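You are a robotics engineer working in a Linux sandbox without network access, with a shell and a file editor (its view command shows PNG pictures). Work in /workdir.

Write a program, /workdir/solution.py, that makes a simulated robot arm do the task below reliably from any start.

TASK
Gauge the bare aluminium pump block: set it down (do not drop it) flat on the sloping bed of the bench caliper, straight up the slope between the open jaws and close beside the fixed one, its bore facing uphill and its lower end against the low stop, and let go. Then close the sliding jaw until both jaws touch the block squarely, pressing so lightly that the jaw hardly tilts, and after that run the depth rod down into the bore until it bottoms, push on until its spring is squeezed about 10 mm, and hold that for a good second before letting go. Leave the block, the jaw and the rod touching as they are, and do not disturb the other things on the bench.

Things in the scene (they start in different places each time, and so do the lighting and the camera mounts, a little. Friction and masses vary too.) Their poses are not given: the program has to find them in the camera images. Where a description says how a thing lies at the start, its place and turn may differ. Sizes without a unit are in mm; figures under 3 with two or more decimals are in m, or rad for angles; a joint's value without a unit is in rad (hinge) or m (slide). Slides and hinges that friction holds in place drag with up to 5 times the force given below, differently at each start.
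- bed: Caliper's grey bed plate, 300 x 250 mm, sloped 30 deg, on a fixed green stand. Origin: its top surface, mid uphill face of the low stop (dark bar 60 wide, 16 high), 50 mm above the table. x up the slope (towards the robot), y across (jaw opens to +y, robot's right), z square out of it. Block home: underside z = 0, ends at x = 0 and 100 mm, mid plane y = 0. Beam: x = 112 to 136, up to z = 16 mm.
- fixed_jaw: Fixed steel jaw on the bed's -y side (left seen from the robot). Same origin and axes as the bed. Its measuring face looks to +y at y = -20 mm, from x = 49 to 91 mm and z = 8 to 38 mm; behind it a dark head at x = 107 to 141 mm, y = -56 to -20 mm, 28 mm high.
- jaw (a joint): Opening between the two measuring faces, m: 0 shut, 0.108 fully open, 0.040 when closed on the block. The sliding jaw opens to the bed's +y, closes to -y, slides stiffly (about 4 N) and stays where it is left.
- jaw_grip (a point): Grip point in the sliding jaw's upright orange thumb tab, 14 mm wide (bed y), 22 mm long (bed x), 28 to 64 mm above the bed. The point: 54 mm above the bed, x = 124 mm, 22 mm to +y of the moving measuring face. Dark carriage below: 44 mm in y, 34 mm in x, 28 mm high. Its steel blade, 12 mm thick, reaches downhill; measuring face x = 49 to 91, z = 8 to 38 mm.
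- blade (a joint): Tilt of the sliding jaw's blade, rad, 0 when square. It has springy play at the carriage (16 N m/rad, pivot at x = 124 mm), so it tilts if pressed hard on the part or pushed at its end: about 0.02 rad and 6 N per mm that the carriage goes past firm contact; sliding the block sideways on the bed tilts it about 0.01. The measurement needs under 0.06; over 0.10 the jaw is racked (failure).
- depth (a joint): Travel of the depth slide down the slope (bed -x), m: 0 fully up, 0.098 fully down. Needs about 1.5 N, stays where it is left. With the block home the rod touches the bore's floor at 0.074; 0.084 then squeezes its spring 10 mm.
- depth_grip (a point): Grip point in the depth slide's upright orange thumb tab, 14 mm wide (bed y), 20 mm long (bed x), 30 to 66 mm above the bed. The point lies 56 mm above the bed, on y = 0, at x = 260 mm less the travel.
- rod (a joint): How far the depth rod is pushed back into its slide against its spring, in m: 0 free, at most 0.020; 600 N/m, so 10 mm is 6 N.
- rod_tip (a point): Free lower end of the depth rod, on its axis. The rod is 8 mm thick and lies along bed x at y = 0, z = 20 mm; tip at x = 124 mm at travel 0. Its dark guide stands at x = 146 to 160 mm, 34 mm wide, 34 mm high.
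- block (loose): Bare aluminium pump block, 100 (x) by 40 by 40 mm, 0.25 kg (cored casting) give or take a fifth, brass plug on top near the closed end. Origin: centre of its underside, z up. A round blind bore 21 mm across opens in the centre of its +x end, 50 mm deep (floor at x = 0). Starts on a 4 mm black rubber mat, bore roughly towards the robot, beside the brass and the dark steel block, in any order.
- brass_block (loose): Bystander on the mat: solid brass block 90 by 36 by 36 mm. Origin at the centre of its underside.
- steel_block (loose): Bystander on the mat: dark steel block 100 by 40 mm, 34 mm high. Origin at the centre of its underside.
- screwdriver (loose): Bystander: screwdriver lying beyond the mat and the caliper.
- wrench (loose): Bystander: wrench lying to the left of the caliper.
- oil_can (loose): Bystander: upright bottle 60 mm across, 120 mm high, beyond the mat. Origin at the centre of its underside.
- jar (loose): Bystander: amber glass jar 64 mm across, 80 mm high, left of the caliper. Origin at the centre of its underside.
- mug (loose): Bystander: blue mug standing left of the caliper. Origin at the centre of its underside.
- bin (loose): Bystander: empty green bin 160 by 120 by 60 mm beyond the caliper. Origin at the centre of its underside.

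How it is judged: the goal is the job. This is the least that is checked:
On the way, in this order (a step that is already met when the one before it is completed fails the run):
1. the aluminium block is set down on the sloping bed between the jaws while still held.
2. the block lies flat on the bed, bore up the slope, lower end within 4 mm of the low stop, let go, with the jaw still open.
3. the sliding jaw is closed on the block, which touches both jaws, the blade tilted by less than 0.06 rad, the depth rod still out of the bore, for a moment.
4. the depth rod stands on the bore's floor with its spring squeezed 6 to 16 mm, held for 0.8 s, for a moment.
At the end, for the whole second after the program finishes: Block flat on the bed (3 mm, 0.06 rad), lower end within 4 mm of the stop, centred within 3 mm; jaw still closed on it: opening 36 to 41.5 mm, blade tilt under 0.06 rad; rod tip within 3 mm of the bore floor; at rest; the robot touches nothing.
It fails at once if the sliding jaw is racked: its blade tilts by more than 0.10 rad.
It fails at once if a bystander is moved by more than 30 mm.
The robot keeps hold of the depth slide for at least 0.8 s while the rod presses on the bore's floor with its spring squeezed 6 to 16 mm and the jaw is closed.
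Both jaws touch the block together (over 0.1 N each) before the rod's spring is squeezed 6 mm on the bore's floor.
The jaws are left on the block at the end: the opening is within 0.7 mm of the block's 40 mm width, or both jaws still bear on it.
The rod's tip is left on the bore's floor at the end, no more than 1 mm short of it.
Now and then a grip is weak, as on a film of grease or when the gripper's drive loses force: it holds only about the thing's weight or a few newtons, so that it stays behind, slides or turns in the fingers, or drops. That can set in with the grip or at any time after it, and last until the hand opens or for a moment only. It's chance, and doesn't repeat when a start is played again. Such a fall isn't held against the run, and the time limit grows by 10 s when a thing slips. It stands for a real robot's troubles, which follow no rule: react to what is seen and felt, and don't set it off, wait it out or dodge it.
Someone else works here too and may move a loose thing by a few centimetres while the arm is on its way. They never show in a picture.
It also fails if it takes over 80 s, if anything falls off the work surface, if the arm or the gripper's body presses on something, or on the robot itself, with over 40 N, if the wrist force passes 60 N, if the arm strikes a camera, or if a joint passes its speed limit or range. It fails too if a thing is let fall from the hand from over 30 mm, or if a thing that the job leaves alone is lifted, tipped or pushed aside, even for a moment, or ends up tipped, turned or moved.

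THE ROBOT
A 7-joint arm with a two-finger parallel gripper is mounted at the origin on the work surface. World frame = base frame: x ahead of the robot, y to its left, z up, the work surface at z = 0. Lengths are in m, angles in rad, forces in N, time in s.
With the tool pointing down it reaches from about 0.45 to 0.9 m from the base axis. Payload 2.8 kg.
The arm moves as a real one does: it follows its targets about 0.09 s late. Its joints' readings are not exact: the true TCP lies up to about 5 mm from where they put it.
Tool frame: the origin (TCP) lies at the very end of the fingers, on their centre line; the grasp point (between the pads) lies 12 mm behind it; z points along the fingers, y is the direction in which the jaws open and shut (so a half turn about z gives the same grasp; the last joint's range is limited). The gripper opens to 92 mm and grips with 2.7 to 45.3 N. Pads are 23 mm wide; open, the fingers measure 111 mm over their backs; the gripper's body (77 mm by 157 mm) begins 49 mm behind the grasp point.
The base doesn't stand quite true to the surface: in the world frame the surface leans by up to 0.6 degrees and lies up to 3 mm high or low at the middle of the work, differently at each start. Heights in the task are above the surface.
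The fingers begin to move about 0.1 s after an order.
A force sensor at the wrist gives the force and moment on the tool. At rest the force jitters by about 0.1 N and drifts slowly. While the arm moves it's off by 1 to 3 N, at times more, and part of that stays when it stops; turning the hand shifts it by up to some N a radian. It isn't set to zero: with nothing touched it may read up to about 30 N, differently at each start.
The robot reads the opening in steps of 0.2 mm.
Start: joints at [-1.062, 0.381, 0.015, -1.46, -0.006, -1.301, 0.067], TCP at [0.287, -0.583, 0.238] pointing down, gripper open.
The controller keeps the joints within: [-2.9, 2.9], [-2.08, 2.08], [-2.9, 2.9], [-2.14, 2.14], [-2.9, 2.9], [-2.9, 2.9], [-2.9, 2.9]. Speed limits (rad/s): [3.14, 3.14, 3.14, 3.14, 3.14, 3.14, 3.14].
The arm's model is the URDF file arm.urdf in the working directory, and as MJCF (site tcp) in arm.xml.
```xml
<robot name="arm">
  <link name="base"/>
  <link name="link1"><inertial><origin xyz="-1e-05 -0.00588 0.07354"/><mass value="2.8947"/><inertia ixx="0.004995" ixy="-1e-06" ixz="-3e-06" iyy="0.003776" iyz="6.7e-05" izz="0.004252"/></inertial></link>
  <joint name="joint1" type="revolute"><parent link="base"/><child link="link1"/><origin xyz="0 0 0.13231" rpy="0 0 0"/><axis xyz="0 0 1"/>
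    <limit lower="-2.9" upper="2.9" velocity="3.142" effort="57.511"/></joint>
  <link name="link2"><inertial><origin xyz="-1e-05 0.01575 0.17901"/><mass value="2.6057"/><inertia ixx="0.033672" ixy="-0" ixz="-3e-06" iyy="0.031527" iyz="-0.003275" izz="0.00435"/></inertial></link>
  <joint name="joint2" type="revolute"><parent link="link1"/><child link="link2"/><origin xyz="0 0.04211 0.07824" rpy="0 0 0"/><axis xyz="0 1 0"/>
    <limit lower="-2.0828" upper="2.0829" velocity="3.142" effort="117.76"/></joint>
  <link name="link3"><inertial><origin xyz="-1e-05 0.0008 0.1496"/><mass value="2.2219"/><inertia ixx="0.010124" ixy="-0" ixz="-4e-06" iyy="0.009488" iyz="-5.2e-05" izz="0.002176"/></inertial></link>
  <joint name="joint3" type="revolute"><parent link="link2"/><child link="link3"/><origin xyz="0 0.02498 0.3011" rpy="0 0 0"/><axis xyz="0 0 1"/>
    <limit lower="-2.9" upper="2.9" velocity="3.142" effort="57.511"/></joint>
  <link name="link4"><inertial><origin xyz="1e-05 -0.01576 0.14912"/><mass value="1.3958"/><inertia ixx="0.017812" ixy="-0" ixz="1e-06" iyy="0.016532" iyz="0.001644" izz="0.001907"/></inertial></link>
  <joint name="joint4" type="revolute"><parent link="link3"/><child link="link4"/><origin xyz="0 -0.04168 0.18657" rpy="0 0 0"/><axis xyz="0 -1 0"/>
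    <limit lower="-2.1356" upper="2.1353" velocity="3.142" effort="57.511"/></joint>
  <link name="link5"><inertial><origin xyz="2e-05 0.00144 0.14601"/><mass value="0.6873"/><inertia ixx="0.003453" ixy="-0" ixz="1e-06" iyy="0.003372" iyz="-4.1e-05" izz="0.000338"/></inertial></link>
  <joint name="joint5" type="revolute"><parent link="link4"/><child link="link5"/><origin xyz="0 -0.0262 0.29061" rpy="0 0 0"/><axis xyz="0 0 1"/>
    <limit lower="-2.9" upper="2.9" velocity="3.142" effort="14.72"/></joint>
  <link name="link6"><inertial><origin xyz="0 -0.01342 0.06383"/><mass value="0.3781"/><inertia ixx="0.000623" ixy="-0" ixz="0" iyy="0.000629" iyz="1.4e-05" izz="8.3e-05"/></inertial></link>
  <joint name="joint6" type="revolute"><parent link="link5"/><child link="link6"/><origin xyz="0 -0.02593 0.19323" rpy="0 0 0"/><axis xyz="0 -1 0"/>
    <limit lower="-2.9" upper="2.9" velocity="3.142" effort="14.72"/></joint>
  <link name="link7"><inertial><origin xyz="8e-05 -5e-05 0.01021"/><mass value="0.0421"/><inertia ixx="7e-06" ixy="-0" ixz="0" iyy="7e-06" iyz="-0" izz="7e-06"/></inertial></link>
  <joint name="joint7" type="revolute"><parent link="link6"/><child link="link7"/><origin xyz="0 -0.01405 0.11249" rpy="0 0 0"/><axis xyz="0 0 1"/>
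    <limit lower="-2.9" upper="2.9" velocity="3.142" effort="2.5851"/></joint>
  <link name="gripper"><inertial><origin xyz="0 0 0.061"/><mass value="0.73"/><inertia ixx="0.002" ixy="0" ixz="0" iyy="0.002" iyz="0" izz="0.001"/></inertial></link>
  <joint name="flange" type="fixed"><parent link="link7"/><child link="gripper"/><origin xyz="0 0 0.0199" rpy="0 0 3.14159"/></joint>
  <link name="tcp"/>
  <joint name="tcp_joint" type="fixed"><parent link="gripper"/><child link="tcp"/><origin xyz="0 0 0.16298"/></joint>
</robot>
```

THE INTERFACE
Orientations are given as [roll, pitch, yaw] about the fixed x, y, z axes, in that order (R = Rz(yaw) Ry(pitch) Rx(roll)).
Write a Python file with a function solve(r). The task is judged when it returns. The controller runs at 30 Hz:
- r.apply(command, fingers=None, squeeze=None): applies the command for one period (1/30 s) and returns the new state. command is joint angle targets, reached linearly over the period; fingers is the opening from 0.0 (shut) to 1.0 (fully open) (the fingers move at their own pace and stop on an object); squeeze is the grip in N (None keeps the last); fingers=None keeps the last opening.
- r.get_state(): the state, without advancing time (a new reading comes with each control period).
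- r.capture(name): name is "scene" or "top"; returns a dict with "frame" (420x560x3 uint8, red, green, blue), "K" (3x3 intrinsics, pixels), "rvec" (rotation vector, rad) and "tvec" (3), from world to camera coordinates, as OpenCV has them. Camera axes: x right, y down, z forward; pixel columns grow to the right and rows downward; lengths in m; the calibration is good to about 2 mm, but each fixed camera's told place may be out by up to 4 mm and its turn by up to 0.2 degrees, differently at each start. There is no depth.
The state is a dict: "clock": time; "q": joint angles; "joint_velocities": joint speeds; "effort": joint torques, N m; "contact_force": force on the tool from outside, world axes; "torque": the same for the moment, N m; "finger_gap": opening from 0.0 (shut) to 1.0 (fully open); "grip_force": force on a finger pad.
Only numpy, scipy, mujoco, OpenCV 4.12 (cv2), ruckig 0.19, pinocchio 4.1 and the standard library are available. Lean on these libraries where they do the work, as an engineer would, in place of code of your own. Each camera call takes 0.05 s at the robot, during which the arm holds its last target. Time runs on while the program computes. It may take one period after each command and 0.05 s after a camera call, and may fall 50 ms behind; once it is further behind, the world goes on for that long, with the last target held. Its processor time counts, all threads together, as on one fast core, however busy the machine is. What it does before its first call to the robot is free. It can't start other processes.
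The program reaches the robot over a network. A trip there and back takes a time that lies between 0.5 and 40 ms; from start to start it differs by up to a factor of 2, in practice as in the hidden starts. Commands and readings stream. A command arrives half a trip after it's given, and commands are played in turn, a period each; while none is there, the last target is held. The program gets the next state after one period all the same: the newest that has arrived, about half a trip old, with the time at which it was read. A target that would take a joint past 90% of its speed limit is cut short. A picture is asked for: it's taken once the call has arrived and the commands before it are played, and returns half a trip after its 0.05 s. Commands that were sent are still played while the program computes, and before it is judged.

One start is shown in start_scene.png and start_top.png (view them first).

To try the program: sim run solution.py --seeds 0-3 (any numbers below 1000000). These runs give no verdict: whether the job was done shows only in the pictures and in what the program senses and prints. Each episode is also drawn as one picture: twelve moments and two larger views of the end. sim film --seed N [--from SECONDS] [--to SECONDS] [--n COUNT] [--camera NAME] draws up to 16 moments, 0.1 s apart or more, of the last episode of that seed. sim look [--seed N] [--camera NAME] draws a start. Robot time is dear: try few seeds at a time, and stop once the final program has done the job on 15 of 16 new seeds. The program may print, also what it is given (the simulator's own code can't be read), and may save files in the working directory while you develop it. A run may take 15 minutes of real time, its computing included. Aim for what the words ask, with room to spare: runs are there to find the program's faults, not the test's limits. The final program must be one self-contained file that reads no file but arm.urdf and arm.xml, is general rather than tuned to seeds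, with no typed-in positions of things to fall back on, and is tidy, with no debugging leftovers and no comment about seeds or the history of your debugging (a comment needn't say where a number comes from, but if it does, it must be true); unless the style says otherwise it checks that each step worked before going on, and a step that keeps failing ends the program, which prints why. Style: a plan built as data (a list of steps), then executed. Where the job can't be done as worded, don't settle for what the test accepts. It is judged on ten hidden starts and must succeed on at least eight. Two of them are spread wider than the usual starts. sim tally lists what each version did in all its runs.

View /workdir/start_scene.png

View /workdir/start_top.png

```bash
cd /workdir; ls -la; cat arm.xml; sim --help; sim run --help; sim look --help; sim film --help; nproc; python -V
```

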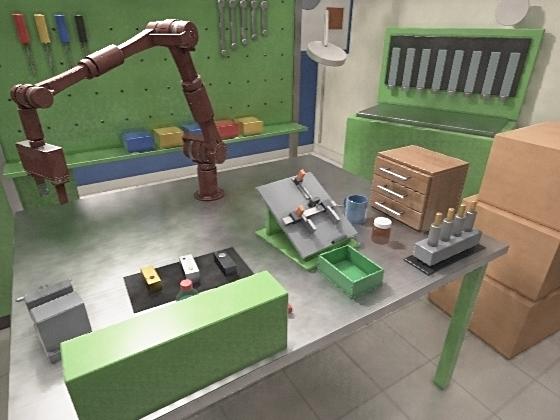

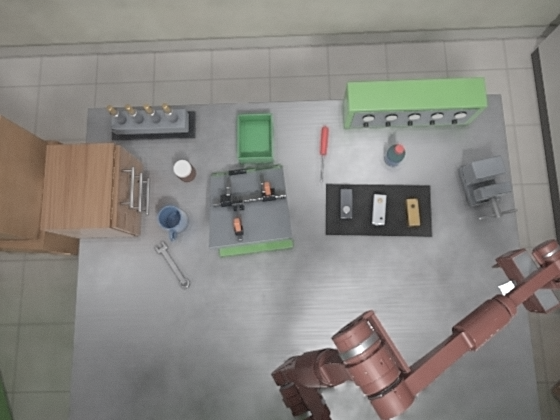

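```text
total 656
drwxr-xr-x  3 agent agent   4096 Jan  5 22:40 .
drwxr-xr-x 23 root  root    4096 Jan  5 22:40 ..
-rw-r--r--  1 agent agent   3458 Jan  1  1970 arm.urdf
-rw-r--r--  1 agent agent   2398 Jan  1  1970 arm.xml
drwxr-xr-x  2 agent agent   4096 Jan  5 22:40 pics
-rw-r--r--  1 agent agent 356272 Jan  1  1970 start_scene.png
-rw-r--r--  1 agent agent 294758 Jan  1  1970 start_top.png
<mujoco model="arm">
  <compiler angle="radian" eulerseq="XYZ"/>
  <worldbody>
    <body name="link1" pos="0 0 0.13231" euler="0 0 0">
      <joint name="joint1" axis="0 0 1" range="-2.9 2.9" armature="0.302"/>
      <inertial pos="-1e-05 -0.00588 0.07354" mass="2.8947" fullinertia="0.004995 0.003776 0.004252 -1e-06 -3e-06 6.7e-05"/>
      <body name="link2" pos="0 0.04211 0.07824" euler="0 0 0">
        <joint name="joint2" axis="0 1 0" range="-2.0828 2.0829" armature="0.604"/>
        <inertial pos="-1e-05 0.01575 0.17901" mass="2.6057" fullinertia="0.033672 0.031527 0.00435 -0 -3e-06 -0.003275"/>
        <body name="link3" pos="0 0.02498 0.3011" euler="0 0 0">
          <joint name="joint3" axis="0 0 1" range="-2.9 2.9" armature="0.146"/>
          <inertial pos="-1e-05 0.0008 0.1496" mass="2.2219" fullinertia="0.010124 0.009488 0.002176 -0 -4e-06 -5.2e-05"/>
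          <body name="link4" pos="0 -0.04168 0.18657" euler="0 0 0">
            <joint name="joint4" axis="0 -1 0" range="-2.1356 2.1353" armature="0.16"/>
            <inertial pos="1e-05 -0.01576 0.14912" mass="1.3958" fullinertia="0.017812 0.016532 0.001907 -0 1e-06 0.001644"/>
            <body name="link5" pos="0 -0.0262 0.29061" euler="0 0 0">
              <joint name="joint5" axis="0 0 1" range="-2.9 2.9" armature="0.024"/>
              <inertial pos="2e-05 0.00144 0.14601" mass="0.6873" fullinertia="0.003453 0.003372 0.000338 -0 1e-06 -4.1e-05"/>
              <body name="link6" pos="0 -0.02593 0.19323" euler="0 0 0">
                <joint name="joint6" axis="0 -1 0" range="-2.9 2.9" armature="0.0235"/>
                <inertial pos="0 -0.01342 0.06383" mass="0.3781" fullinertia="0.000623 0.000629 8.3e-05 -0 0 1.4e-05"/>
                <body name="link7" pos="0 -0.01405 0.11249" euler="0 0 0">
                  <joint name="joint7" axis="0 0 1" range="-2.9 2.9" armature="0.00266"/>
                  <inertial pos="8e-05 -5e-05 0.01021" mass="0.0421" fullinertia="7e-06 7e-06 7e-06 -0 0 -0"/>
                  <body name="gripper" pos="0 0 0.0199" euler="0 0 3.14159">
                    <inertial pos="0 0 0.061" mass="0.73" diaginertia="0.002 0.002 0.001"/>
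                    <site name="tcp" pos="0 0 0.16298"/>
                  </body>
                </body>
              </body>
            </body>
          </body>
        </body>
      </body>
    </body>
  </worldbody>
</mujoco>usage: sim [-h] {run,look,film,tally} ...

positional arguments:
  {run,look,film,tally}

options:
  -h, --help            show this help message and exit
usage: sim run [-h] [--seeds SEEDS] [--film] program

positional arguments:
  program

options:
  -h, --help     show this help message and exit
  --seeds SEEDS
  --film
usage: sim look [-h] [--seed SEED] [--camera CAMERA]

options:
  -h, --help       show this help message and exit
  --seed SEED
  --camera CAMERA
usage: sim film [-h] [--seed SEED] [--from START] [--to STOP] [--n N]
                [--camera CAMERA]

options:
  -h, --help       show this help message and exit
  --seed SEED
  --from START
  --to STOP
  --n N
  --camera CAMERA
4
Python 3.13.15
```

```bash
cd /workdir; mkdir -p data dev; cat > dev/grab.py <<'E'
import numpy as np, pickle, os, time
def solve(r):
    s=r.get_state()
    out={'state':s,'scene':[r.capture('scene') for _ in range(3)],'top':[r.capture('top') for _ in range(3)]}
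    print(s, r.get_state()['clock'])
    c=out['top'][0]
    tag='%.5f'%c['tvec'][0]
    print(tag)
    for n in ('scene','top'):
        print({k:v for k,v in out[n][0].items() if k!='frame'})
    pickle.dump(out,open('/workdir/data/%s.pkl'%tag,'wb'))
E
time sim run dev/grab.py --seeds 0-3; ls data pics; sim look --seed 1; sim tally
```

```text
seed 0: ran (1.68 s)
  peaks (forces smoothed over 0.04 s; joint_speed as a share of its limit): {'wrist_N': 0.06, 'joint_speed': 0.0}
  printed:
    {'clock': 0.0, 'q': array([-1.05977889,  0.38090629,  0.01768814, -1.46253062, -0.00306594,
           -1.29829943,  0.06811   ]), 'joint_velocities': array([-1.89123123e-04, -6.60777675e-04,  2.04913748e-04, -3.88627935e-05,
            1.10766412e-03,  8.93069670e-04,  1.55969977e-04]), 'effort': array([-1.98538924e-01, -2.49850547e+01, -1.07419879e+00,  9.75991662e+00,
           -5.63883344e-01, -4.99214733e-03,  5.67673112e-02]), 'contact_force': array([ 3.23312536,  5.9732419 , -9.98981743]), 'torque': array([ 0.18301974, -0.01693719,  0.04775732]), 'grip_force': 0.0, 'finger_gap': 0.9991919633107667} 0.375
    0.02066
    {'K': array([[369.67378285,   0.        , 276.85487345],
           [  0.        , 369.67378285, 211.44865694],
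           [  0.        ,   0.        ,   1.        ]]), 'rvec': array([ 1.83307841,  1.02493583, -0.61832399]), 'tvec': array([-0.30228018, -0.07178147,  1.69292588])}
    {'K': array([[447.83404533,   0.        , 283.16725223],
           [  0.        , 447.83404533, 201.81865639],
           [  0.        ,   0.        ,   1.        ]]), 'rvec': array([ 2.08788319, -2.13440505,  0.21099075]), 'tvec': array([0.02065528, 0.56273535, 1.42776283])}
seed 1: ran (1.65 s)
  peaks (forces smoothed over 0.04 s; joint_speed as a share of its limit): {'wrist_N': 0.21, 'joint_speed': 0.0}
  printed:
    {'clock': 0.0, 'q': array([-1.06343368,  0.38372103,  0.01765284, -1.46259336, -0.00309228,
           -1.30083984,  0.0678299 ]), 'joint_velocities': array([-0.00070799, -0.00132511,  0.00081808,  0.00100418,  0.00011908,
            0.00082095,  0.00063856]), 'effort': array([  0.10390161, -20.91564777,  -0.80783745,   9.83793626,
            -0.47834775,  -0.2539523 ,   0.06386178]), 'contact_force': array([ 0.8229807 , -5.86617077, -2.58064229]), 'torque': array([ 0.01400928, -0.00261025, -0.00180896]), 'grip_force': 0.0, 'finger_gap': 0.9991919633107667} 0.35
    0.04345
    {'K': array([[369.67378285,   0.        , 276.85487345],
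           [  0.        , 369.67378285, 211.44865694],
           [  0.        ,   0.        ,   1.        ]]), 'rvec': array([ 1.8140241 ,  0.98792101, -0.62464003]), 'tvec': array([-0.31768075, -0.0572927 ,  1.68544245])}
    {'K': array([[447.83404533,   0.        , 283.16725223],
           [  0.        , 447.83404533, 201.81865639],
           [  0.        ,   0.        ,   1.        ]]), 'rvec': array([ 2.07266551, -2.15282326,  0.21127884]), 'tvec': array([0.04345382, 0.56114187, 1.45110381])}
seed 2: ran (1.68 s)
  peaks (forces smoothed over 0.04 s; joint_speed as a share of its limit): {'wrist_N': 0.09, 'joint_speed': 0.0}
  printed:
    {'clock': 0.0, 'q': array([-1.05977243,  0.38091395,  0.01771723, -1.46252594, -0.00306884,
           -1.29828638,  0.06823359]), 'joint_velocities': array([ 5.02275880e-03, -1.69918620e-05,  5.96865903e-04, -9.35646658e-04,
            6.93813173e-04,  3.15029783e-04, -7.55054698e-05]), 'effort': array([-1.74997024e-01, -2.49958428e+01, -1.06412021e+00,  9.75845676e+00,
           -5.48672641e-01, -1.58242653e-01, -2.45300907e-03]), 'contact_force': array([-0.24388549, -2.09420417, -8.61868661]), 'torque': array([ 0.06551103, -0.12171674,  0.02674014]), 'grip_force': 0.0, 'finger_gap': 0.9991919633107667} 0.375
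    0.05711
    {'K': array([[369.67378285,   0.        , 276.85487345],
           [  0.        , 369.67378285, 211.44865694],
           [  0.        ,   0.        ,   1.        ]]), 'rvec': array([ 1.83960364,  1.01794754, -0.64621209]), 'tvec': array([-0.2896342 , -0.08030699,  1.70373612])}
    {'K': array([[447.83404533,   0.        , 283.16725223],
           [  0.        , 447.83404533, 201.81865639],
           [  0.        ,   0.        ,   1.        ]]), 'rvec': array([ 2.01963626, -2.2027346 ,  0.22733274]), 'tvec': array([0.05710574, 0.56299849, 1.44885495])}
seed 3: ran (1.67 s)
  peaks (forces smoothed over 0.04 s; joint_speed as a share of its limit): {'wrist_N': 0.21, 'joint_speed': 0.0}
  printed:
    {'clock': 0.0, 'q': array([-1.05972704,  0.38373108,  0.01770421, -1.46254849, -0.00578644,
           -1.29825497,  0.0686207 ]), 'joint_velocities': array([ 1.21797777e-03, -6.04594382e-04,  8.36135123e-04,  3.72750475e-04,
           -1.50662591e-03, -2.99143651e-06, -5.21153199e-04]), 'effort': array([-2.66251018e-01, -2.10859473e+01, -1.10215529e+00,  9.65795039e+00,
           -8.53637319e-01,  6.77999972e-03,  6.85283857e-02]), 'contact_force': array([2.87160667, 0.10764061, 0.50097051]), 'torque': array([-0.00427505, -0.04017672,  0.01945059]), 'grip_force': 0.0, 'finger_gap': 0.9991919633107667} 0.3667
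    0.02394
    {'K': array([[369.67378285,   0.        , 276.85487345],
           [  0.        , 369.67378285, 211.44865694],
           [  0.        ,   0.        ,   1.        ]]), 'rvec': array([ 1.84091977,  1.02704262, -0.6225073 ]), 'tvec': array([-0.2933916 , -0.09276911,  1.70442505])}
    {'K': array([[447.83404533,   0.        , 283.16725223],
           [  0.        , 447.83404533, 201.81865639],
           [  0.        ,   0.        ,   1.        ]]), 'rvec': array([ 2.13945381, -2.09222973,  0.19415048]), 'tvec': array([0.02393502, 0.54250521, 1.45461494])}
4 run
data:
0.02066.pkl
0.02394.pkl
0.04345.pkl
0.05711.pkl

pics:
picture: /workdir/pics/look_1.png
version 1, dev/grab.py: 4 runs, on seeds 0-3; peak wrist force 0 N, highest fall 0 mm, largest shift of a thing to be left alone 0 mm
The program as it stands hasn't run.

real	0m5.656s
user	0m0.030s
sys	0m0.004s
```

```bash
cd /workdir; sim run dev/grab.py --seeds 4-23 | grep -E "^    -?0\.[0-9]{5}$|^seed" | paste - - > data/tags.txt; cat data/tags.txt
cat > dev/rn.py <<'E'
import os
m={0:'0.02066',1:'0.04345',2:'0.05711',3:'0.02394'}
for l in open('data/tags.txt'):
    w=l.split(); m[int(w[1][:-1])]=w[-1]
for k,v in m.items(): os.rename('data/%s.pkl'%v,'data/s%d.pkl'%k)
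E
python dev/rn.py
cat > dev/view.py <<'E'
import pickle,cv2,numpy as np
def load(s): return pickle.load(open('/workdir/data/s%d.pkl'%s,'rb'))
if __name__=='__main__':
  for cam in('top','scene'):
    ims=[load(s)[cam][0]['frame'] for s in range(24)]
    ims=[i[80:300,130:480] if cam=='top' else i[130:350,70:420] for i in ims]
    cv2.imwrite('pics/all_%s.png'%cam,np.vstack([np.hstack(ims[i:i+4]) for i in range(0,24,4)])[...,::-1])
  d=load(0)
  t=np.mean([c['frame'] for c in d['top']],0).astype(np.uint8)[140:280,190:450]
  s=np.mean([c['frame'] for c in d['scene']],0).astype(np.uint8)[160:310,110:370]
  cv2.imwrite('pics/z.png',cv2.resize(np.vstack([t,s]),None,fx=5,fy=5,interpolation=cv2.INTER_CUBIC)[...,::-1])
E
python dev/view.py
```

View /workdir/pics/z.png

View /workdir/pics/all_top.png

View /workdir/pics/all_scene.png

View /workdir/pics/look_1.png

```text
seed 4: ran (1.68 s)	    -0.01639
seed 5: ran (1.67 s)	    0.06185
seed 6: ran (1.65 s)	    -0.00025
seed 7: ran (1.68 s)	    -0.02004
seed 8: ran (1.67 s)	    -0.01306
seed 9: ran (1.67 s)	    0.03897
seed 10: ran (1.65 s)	    -0.00924
seed 11: ran (1.65 s)	    0.00318
seed 12: ran (1.67 s)	    0.00691
seed 13: ran (1.66 s)	    0.02603
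seed 14: ran (1.67 s)	    -0.00110
seed 15: ran (1.68 s)	    0.02627
seed 16: ran (1.68 s)	    -0.01805
seed 17: ran (1.65 s)	    0.02852
seed 18: ran (1.67 s)	    0.02032
seed 19: ran (1.65 s)	    0.00777
seed 20: ran (1.66 s)	    -0.00279
seed 21: ran (1.66 s)	    0.09114
seed 22: ran (1.65 s)	    0.00292
seed 23: ran (1.68 s)	    0.00385
```

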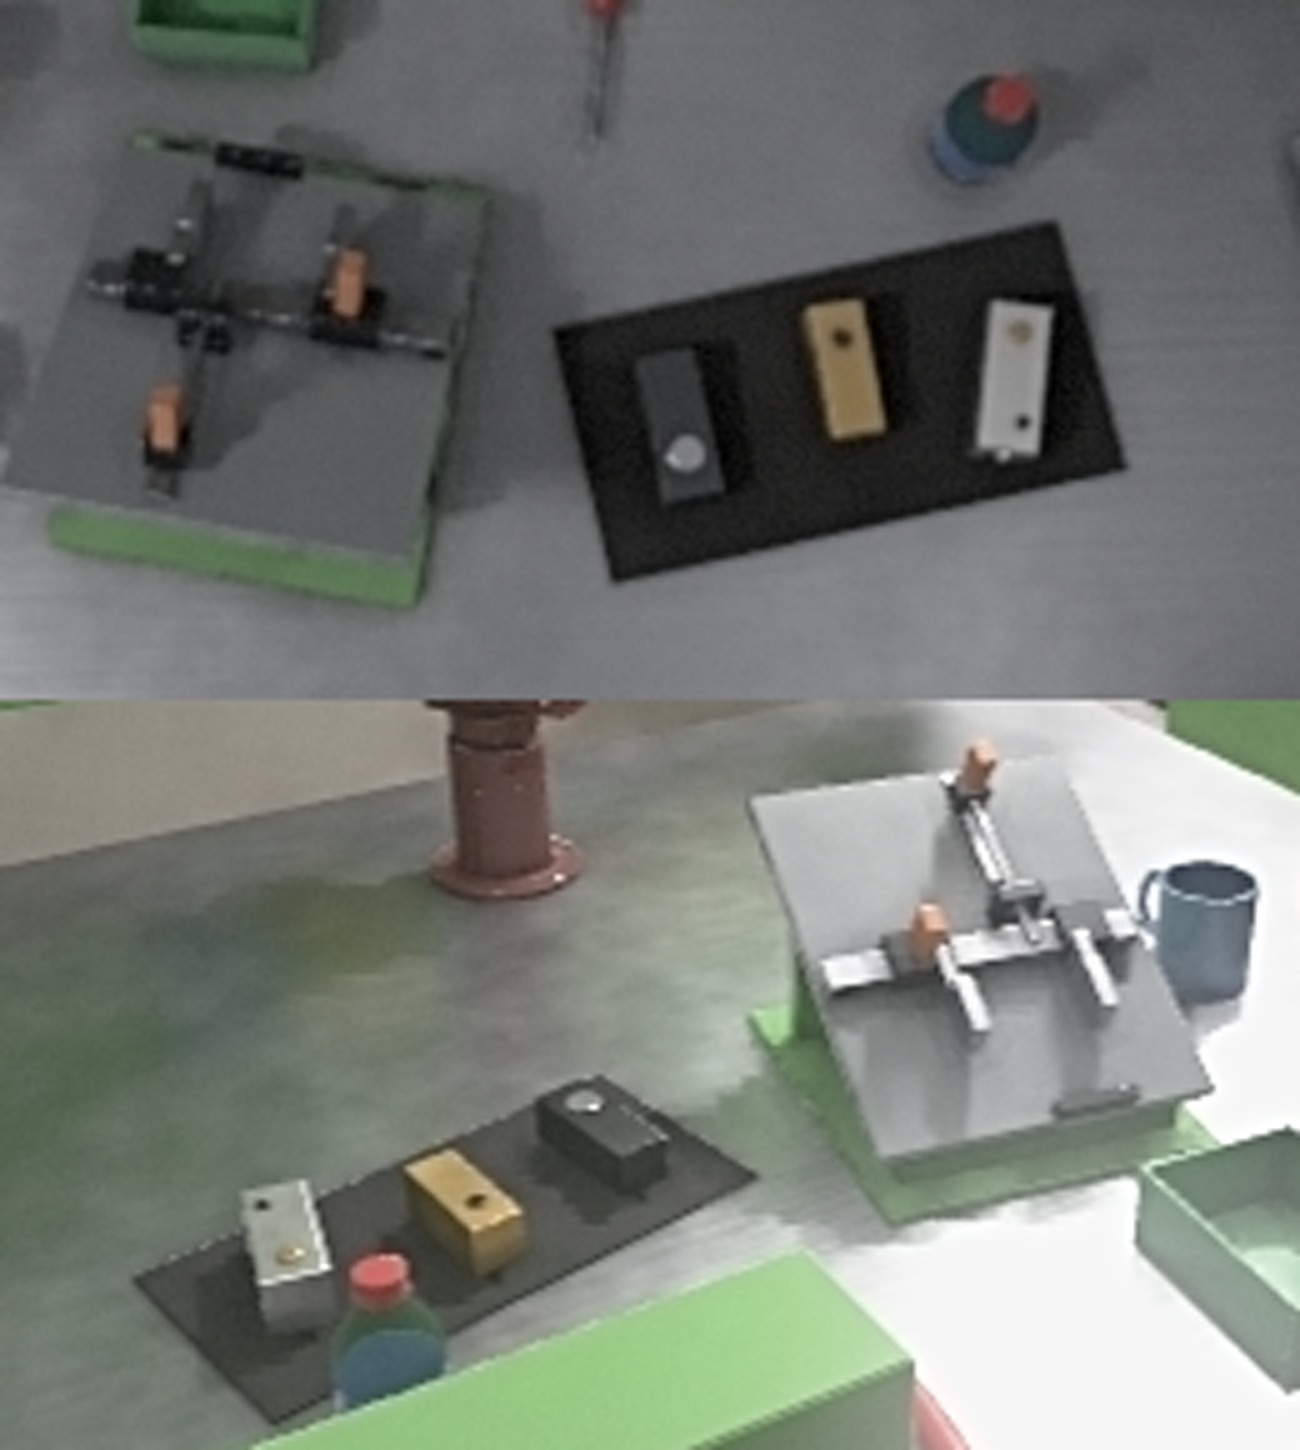

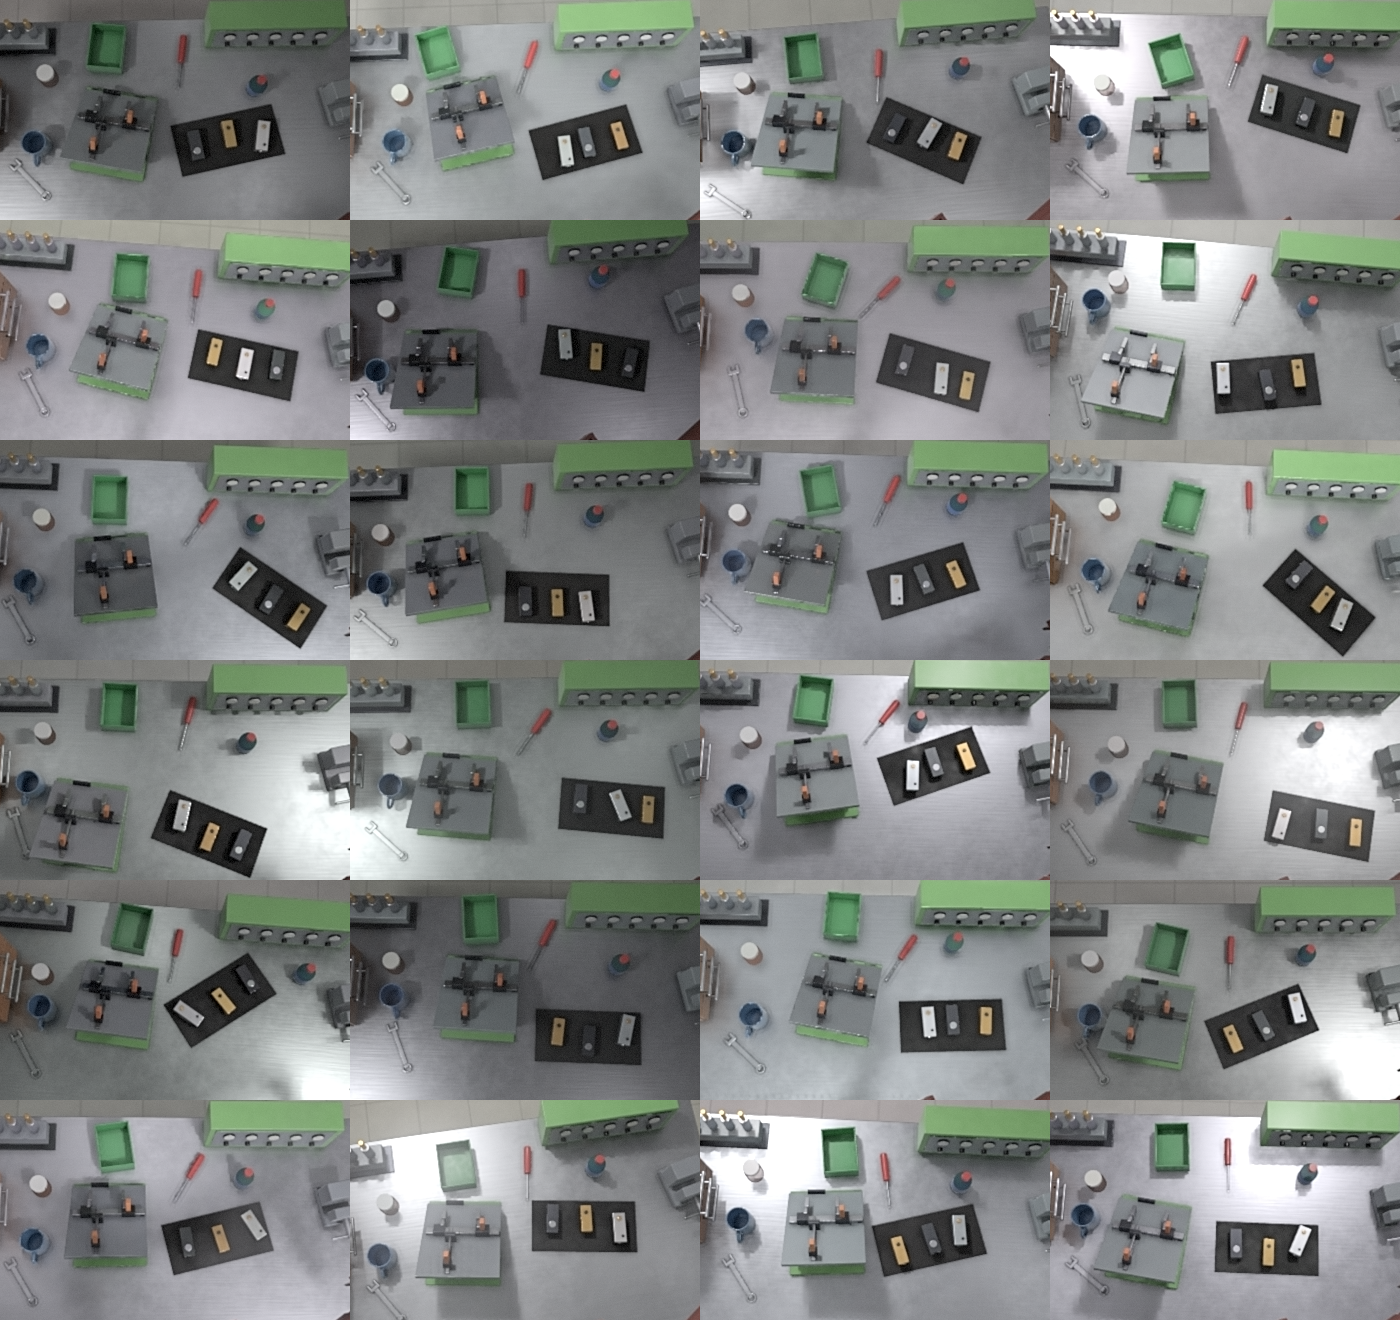

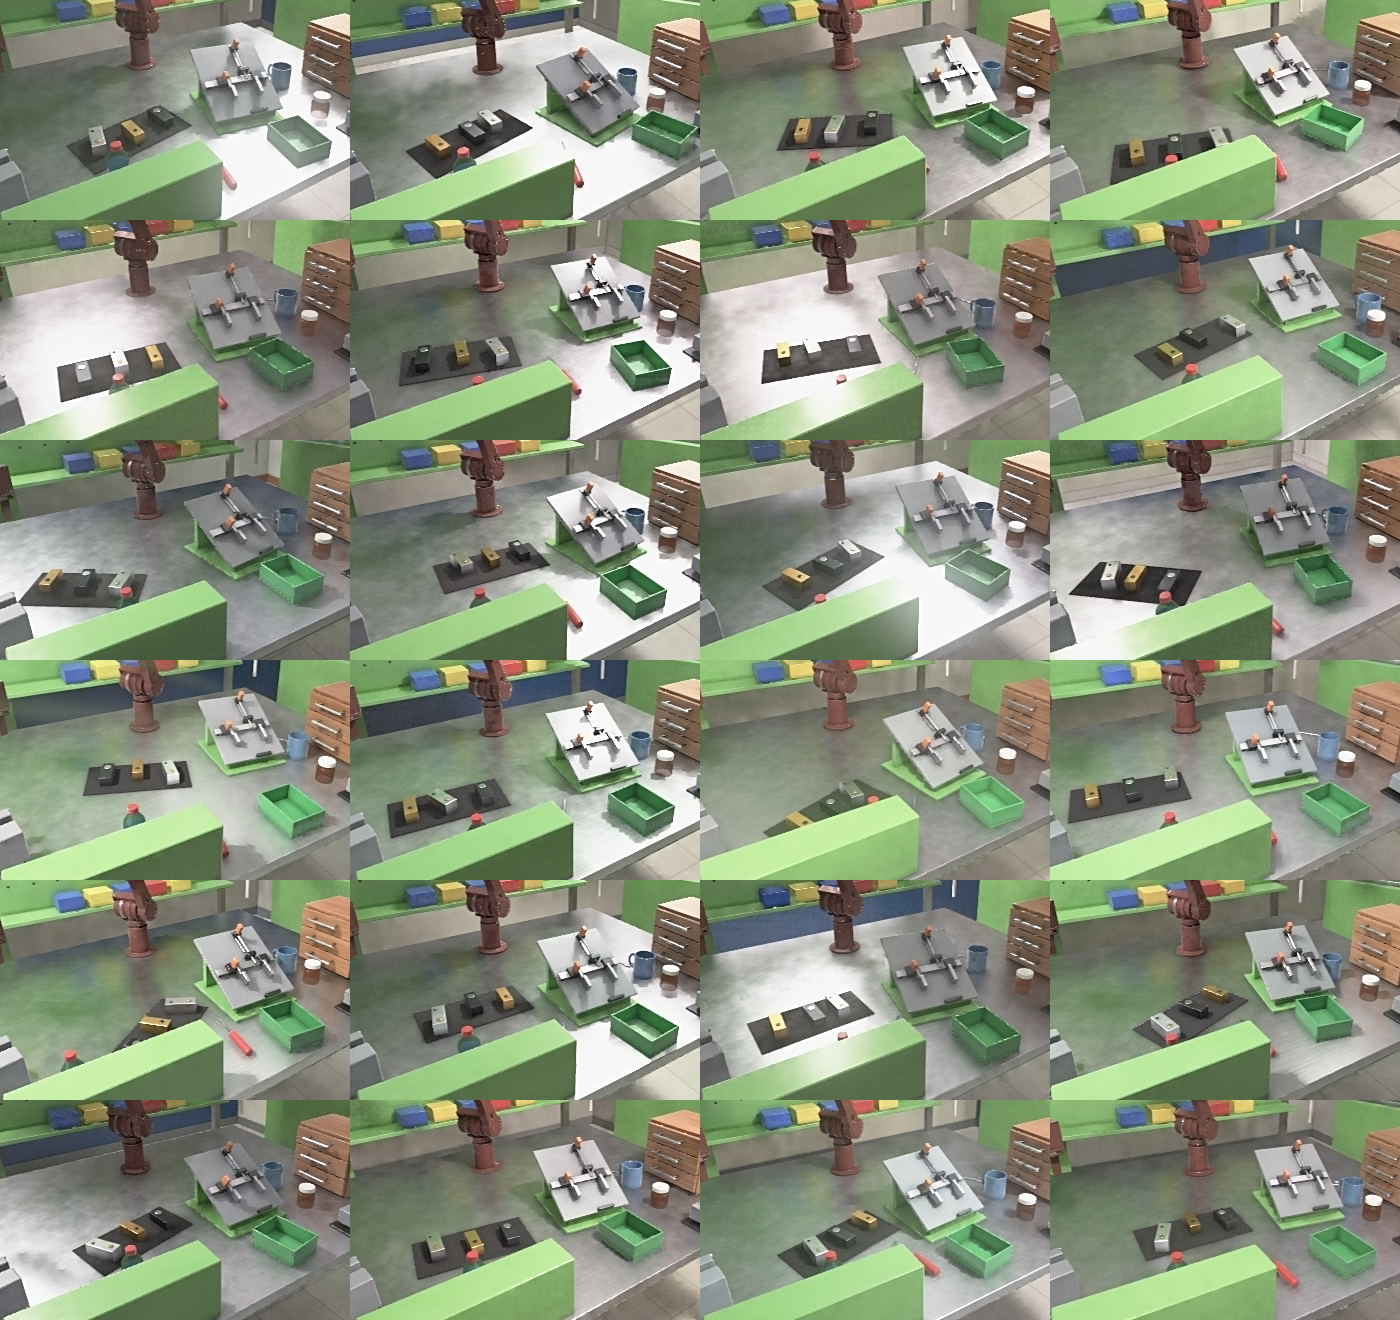

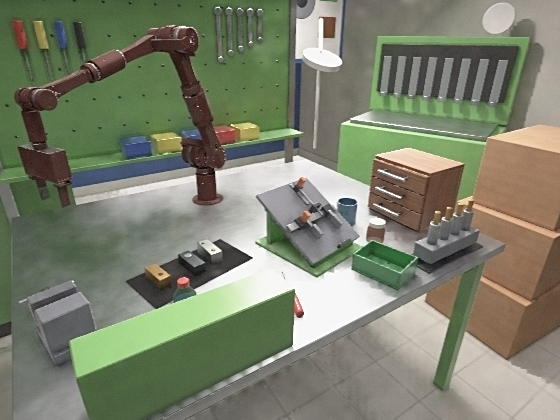

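```bash
cd /workdir; cat > dev/tabs.py <<'E'
import sys; sys.path.insert(0,'dev')
from view import *
np.set_printoptions(precision=4,suppress=True,linewidth=160)
def cam(c):
    R=cv2.Rodrigues(c['rvec'])[0]; return R,-R.T@c['tvec'],c['K']@np.c_[R,c['tvec']]
for s in range(24):
    d=load(s); bl={}
    for n in('top','scene'):
        im=np.mean([c['frame'] for c in d[n]],0).astype(np.uint8)
        h=cv2.cvtColor(im,cv2.COLOR_RGB2HSV)
        m=((h[...,0]>=5)&(h[...,0]<=14)&(h[...,1]>90)&(h[...,2]>70)).astype(np.uint8)
        k,l,st,ce=cv2.connectedComponentsWithStats(m)
        bl[n]=[(ce[i],st[i,4],np.median(h[l==i],0)) for i in range(1,k) if 12<st[i,4]<200]
    P=[cam(d[n][0])[2] for n in('top','scene')]
    if s<2: print(cam(d['top'][0])[1],cam(d['scene'][0])[1], np.std(d['top'][0]['frame'].astype(float)-d['top'][1]['frame']),[c['frame'].mean() for c in d['top']])
    for a in bl['top']:
        for b in bl['scene']:
            X=cv2.triangulatePoints(P[0],P[1],a[0],b[0])[:,0]; X/=X[3]
            e=[np.linalg.norm((p@X)[:2]/(p@X)[2]-u[0]) for p,u in zip(P,(a,b))]
            if max(e)<3 and .1<X[2]<.3: print(s,X[:3],np.round(e,1),a[1],b[1],a[2],b[2])
ims=[]
for s in (7,22,12,1,15,23):
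    d=load(s); row=[]
    for n in('top','scene'):
        im=np.mean([c['frame'] for c in d[n]],0).astype(np.uint8)
        u=cam(d[n][0])[2]@np.array([.56,.14,.11,1]); u=(u[:2]/u[2]).astype(int)
        row.append(cv2.resize(im[u[1]-62:u[1]+62,u[0]-62:u[0]+62],None,fx=4,fy=4,interpolation=cv2.INTER_CUBIC))
    ims.append(np.hstack(row))
cv2.imwrite('pics/z.png',np.vstack([np.hstack(ims[i:i+2]) for i in (0,2,4)])[...,::-1])
E
python dev/tabs.py
```

View /workdir/pics/z.png

```text
[0.2612 0.0036 1.5124] [ 1.4657 -0.5613  0.7066] 3.262307228981952 [np.float64(98.64950396825397), np.float64(98.65882086167801), np.float64(98.65920918367347)]
[0.2586 0.0227 1.5346] [ 1.473  -0.579   0.6634] 2.267723707394511 [np.float64(145.07540674603175), np.float64(145.07127692743765), np.float64(145.0745634920635)]
1 [0.5974 0.0781 0.255 ] [0.2 0.3] 31 32 [ 10. 101. 204.] [  8.  118.  130.5]
1 [0.6254 0.0808 0.1441] [0.5 0.8] 31 47 [ 10. 101. 204.] [  9. 116. 133.]
1 [0.5037 0.1535 0.2109] [0.7 0.9] 23 32 [ 10.  97. 212.] [  8.  118.  130.5]
1 [ 0.1795 -0.5619  0.1954] [1.8 2.3] 13 21 [  5.  96. 103.] [ 7. 92. 72.]
2 [0.5684 0.1148 0.152 ] [0.4 0.6] 27 22 [ 10.  99. 162.] [ 10.  107.5 140.5]
2 [0.477  0.2249 0.2177] [0.4 0.4] 31 20 [ 10. 100. 159.] [ 11. 107. 148.]
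3 [0.5328 0.5926 0.1027] [0.1 0.1] 49 55 [ 13. 108.  96.] [ 12.  94. 106.]
3 [0.5292 0.0681 0.1446] [0. 0.] 19 28 [  9. 100. 129.] [ 10.  111.5 128. ]
3 [0.4108 0.1699 0.2143] [0.2 0.3] 25 20 [ 11.  98. 135.] [ 10.5 106.  151. ]
3 [ 0.154  -0.1154  0.2711] [2.5 2.6] 48 15 [  5.   96.5 103. ] [  5. 105.  75.]
3 [ 0.08   -0.0868  0.2877] [1.8 1.8] 95 52 [ 5. 95. 89.] [  5.  103.   89.5]
3 [ 0.0748 -0.0883  0.2453] [2.6 2.6] 95 15 [ 5. 95. 89.] [  5. 105.  75.]
3 [-0.0731 -0.0227  0.2403] [0.7 0.6] 101 52 [ 5. 98. 88.] [  5.  103.   89.5]
3 [-0.0848 -0.022   0.191 ] [0.2 0.1] 101 15 [ 5. 98. 88.] [  5. 105.  75.]
4 [0.5615 0.0589 0.1557] [0.2 0.2] 31 28 [  8.  98. 135.] [  8. 101. 131.]
4 [0.4675 0.1745 0.2271] [0.3 0.4] 26 15 [  8.  102.5 162. ] [  8. 100. 136.]
5 [0.5115 0.1688 0.1496] [0.6 0.8] 49 26 [  8. 103. 124.] [  7.  110.  124.5]
5 [0.4117 0.2642 0.2175] [0.3 0.3] 43 18 [  8. 110. 130.] [  8.  106.5  99. ]
7 [-0.0138  0.0286  0.1331] [1.1 1.1] 17 22 [ 5. 98. 82.] [ 6. 96. 78.]
7 [-0.0387  0.0259  0.1262] [1.7 1.6] 28 22 [ 5.  96.5 80.5] [ 6. 96. 78.]
8 [0.5376 0.0792 0.2552] [1.6 2.1] 42 21 [ 10.  103.  147.5] [ 10. 102. 145.]
8 [0.558  0.0803 0.1438] [0.5 0.7] 42 38 [ 10.  103.  147.5] [ 10.  109.5 171.5]
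8 [0.4371 0.1529 0.2116] [0.4 0.5] 34 21 [ 10.  101.5 128. ] [ 10. 102. 145.]
9 [0.5827 0.1409 0.1533] [0.6 0.9] 46 35 [  9.  104.  132.5] [  9. 119. 126.]
9 [0.4652 0.2291 0.2174] [0.5 0.6] 46 23 [  9.  105.5 142. ] [  7. 110. 126.]
9 [0.0571 0.0483 0.237 ] [3.  2.8] 15 14 [ 5. 95. 83.] [  5.5  98.5 101. ]
9 [0.0465 0.048  0.174 ] [2.5 2.4] 15 18 [ 5. 95. 83.] [ 6. 96. 86.]
11 [0.4965 0.0932 0.145 ] [0.2 0.3] 23 31 [  8.  96. 124.] [  7. 105. 112.]
11 [0.4077 0.2084 0.2118] [0.1 0.1] 22 13 [  8.   96.  166.5] [  7. 109.  99.]
12 [0.3557 0.2782 0.2046] [0.4 0.4] 30 15 [ 10. 106. 122.] [ 12. 103. 165.]
13 [0.5491 0.1032 0.1505] [0.9 1.2] 19 19 [ 10.  94. 135.] [ 10. 100. 134.]
14 [0.5749 0.0705 0.2642] [2.  2.6] 17 34 [  9. 101. 107.] [ 10.  104.5 204.5]
14 [0.5993 0.069  0.1479] [0.1 0.2] 17 42 [  9. 101. 107.] [ 10. 106. 205.]
14 [0.4734 0.1552 0.2149] [0.4 0.5] 23 34 [ 10. 105. 107.] [ 10.  104.5 204.5]
16 [0.6029 0.0951 0.146 ] [0.3 0.5] 42 52 [  8.  104.  121.5] [ 10.  105.5 194.5]
16 [0.4978 0.1916 0.2147] [0.8 1. ] 42 31 [  8. 106. 123.] [ 10. 102. 180.]
17 [0.604  0.0481 0.1457] [0.2 0.3] 32 35 [  8.  100.  120.5] [  9. 112. 130.]
17 [0.496  0.1496 0.2146] [0.3 0.3] 33 22 [  8.  97. 126.] [  9.  105.5 127. ]
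18 [0.58   0.0118 0.15  ] [0.4 0.5] 20 23 [  9.  100.5 139.5] [  9.  99. 129.]
18 [0.4902 0.1254 0.2152] [0.2 0.3] 16 20 [ 10.   95.5 156.5] [  9.  101.5 122.5]
19 [0.5349 0.1244 0.1516] [1.1 1.5] 31 38 [  9.  98. 129.] [  9. 103. 160.]
19 [0.4425 0.2231 0.2185] [0.8 1. ] 29 24 [  9. 102. 133.] [  9.  106.5 147. ]
20 [0.5838 0.0831 0.1465] [0.3 0.5] 34 51 [ 10.   97.  181.5] [ 11. 110. 189.]
20 [0.4737 0.1789 0.2152] [0.1 0.2] 24 30 [ 10. 101. 130.] [ 10. 108. 140.]
21 [ 0.01   -0.6355  0.2853] [1.9 2.1] 29 46 [13. 99. 78.] [  5. 115.  72.]
22 [0.0375 0.0534 0.2058] [0.5 0.5] 39 100 [ 5. 98. 79.] [  6.  93. 131.]
23 [0.5024 0.131  0.1513] [0.5 0.7] 14 23 [  8.  103.  110.5] [  8. 104. 164.]
23 [0.4104 0.2452 0.2187] [0.4 0.4] 19 22 [  8. 102. 122.] [  8.  103.  166.5]
```

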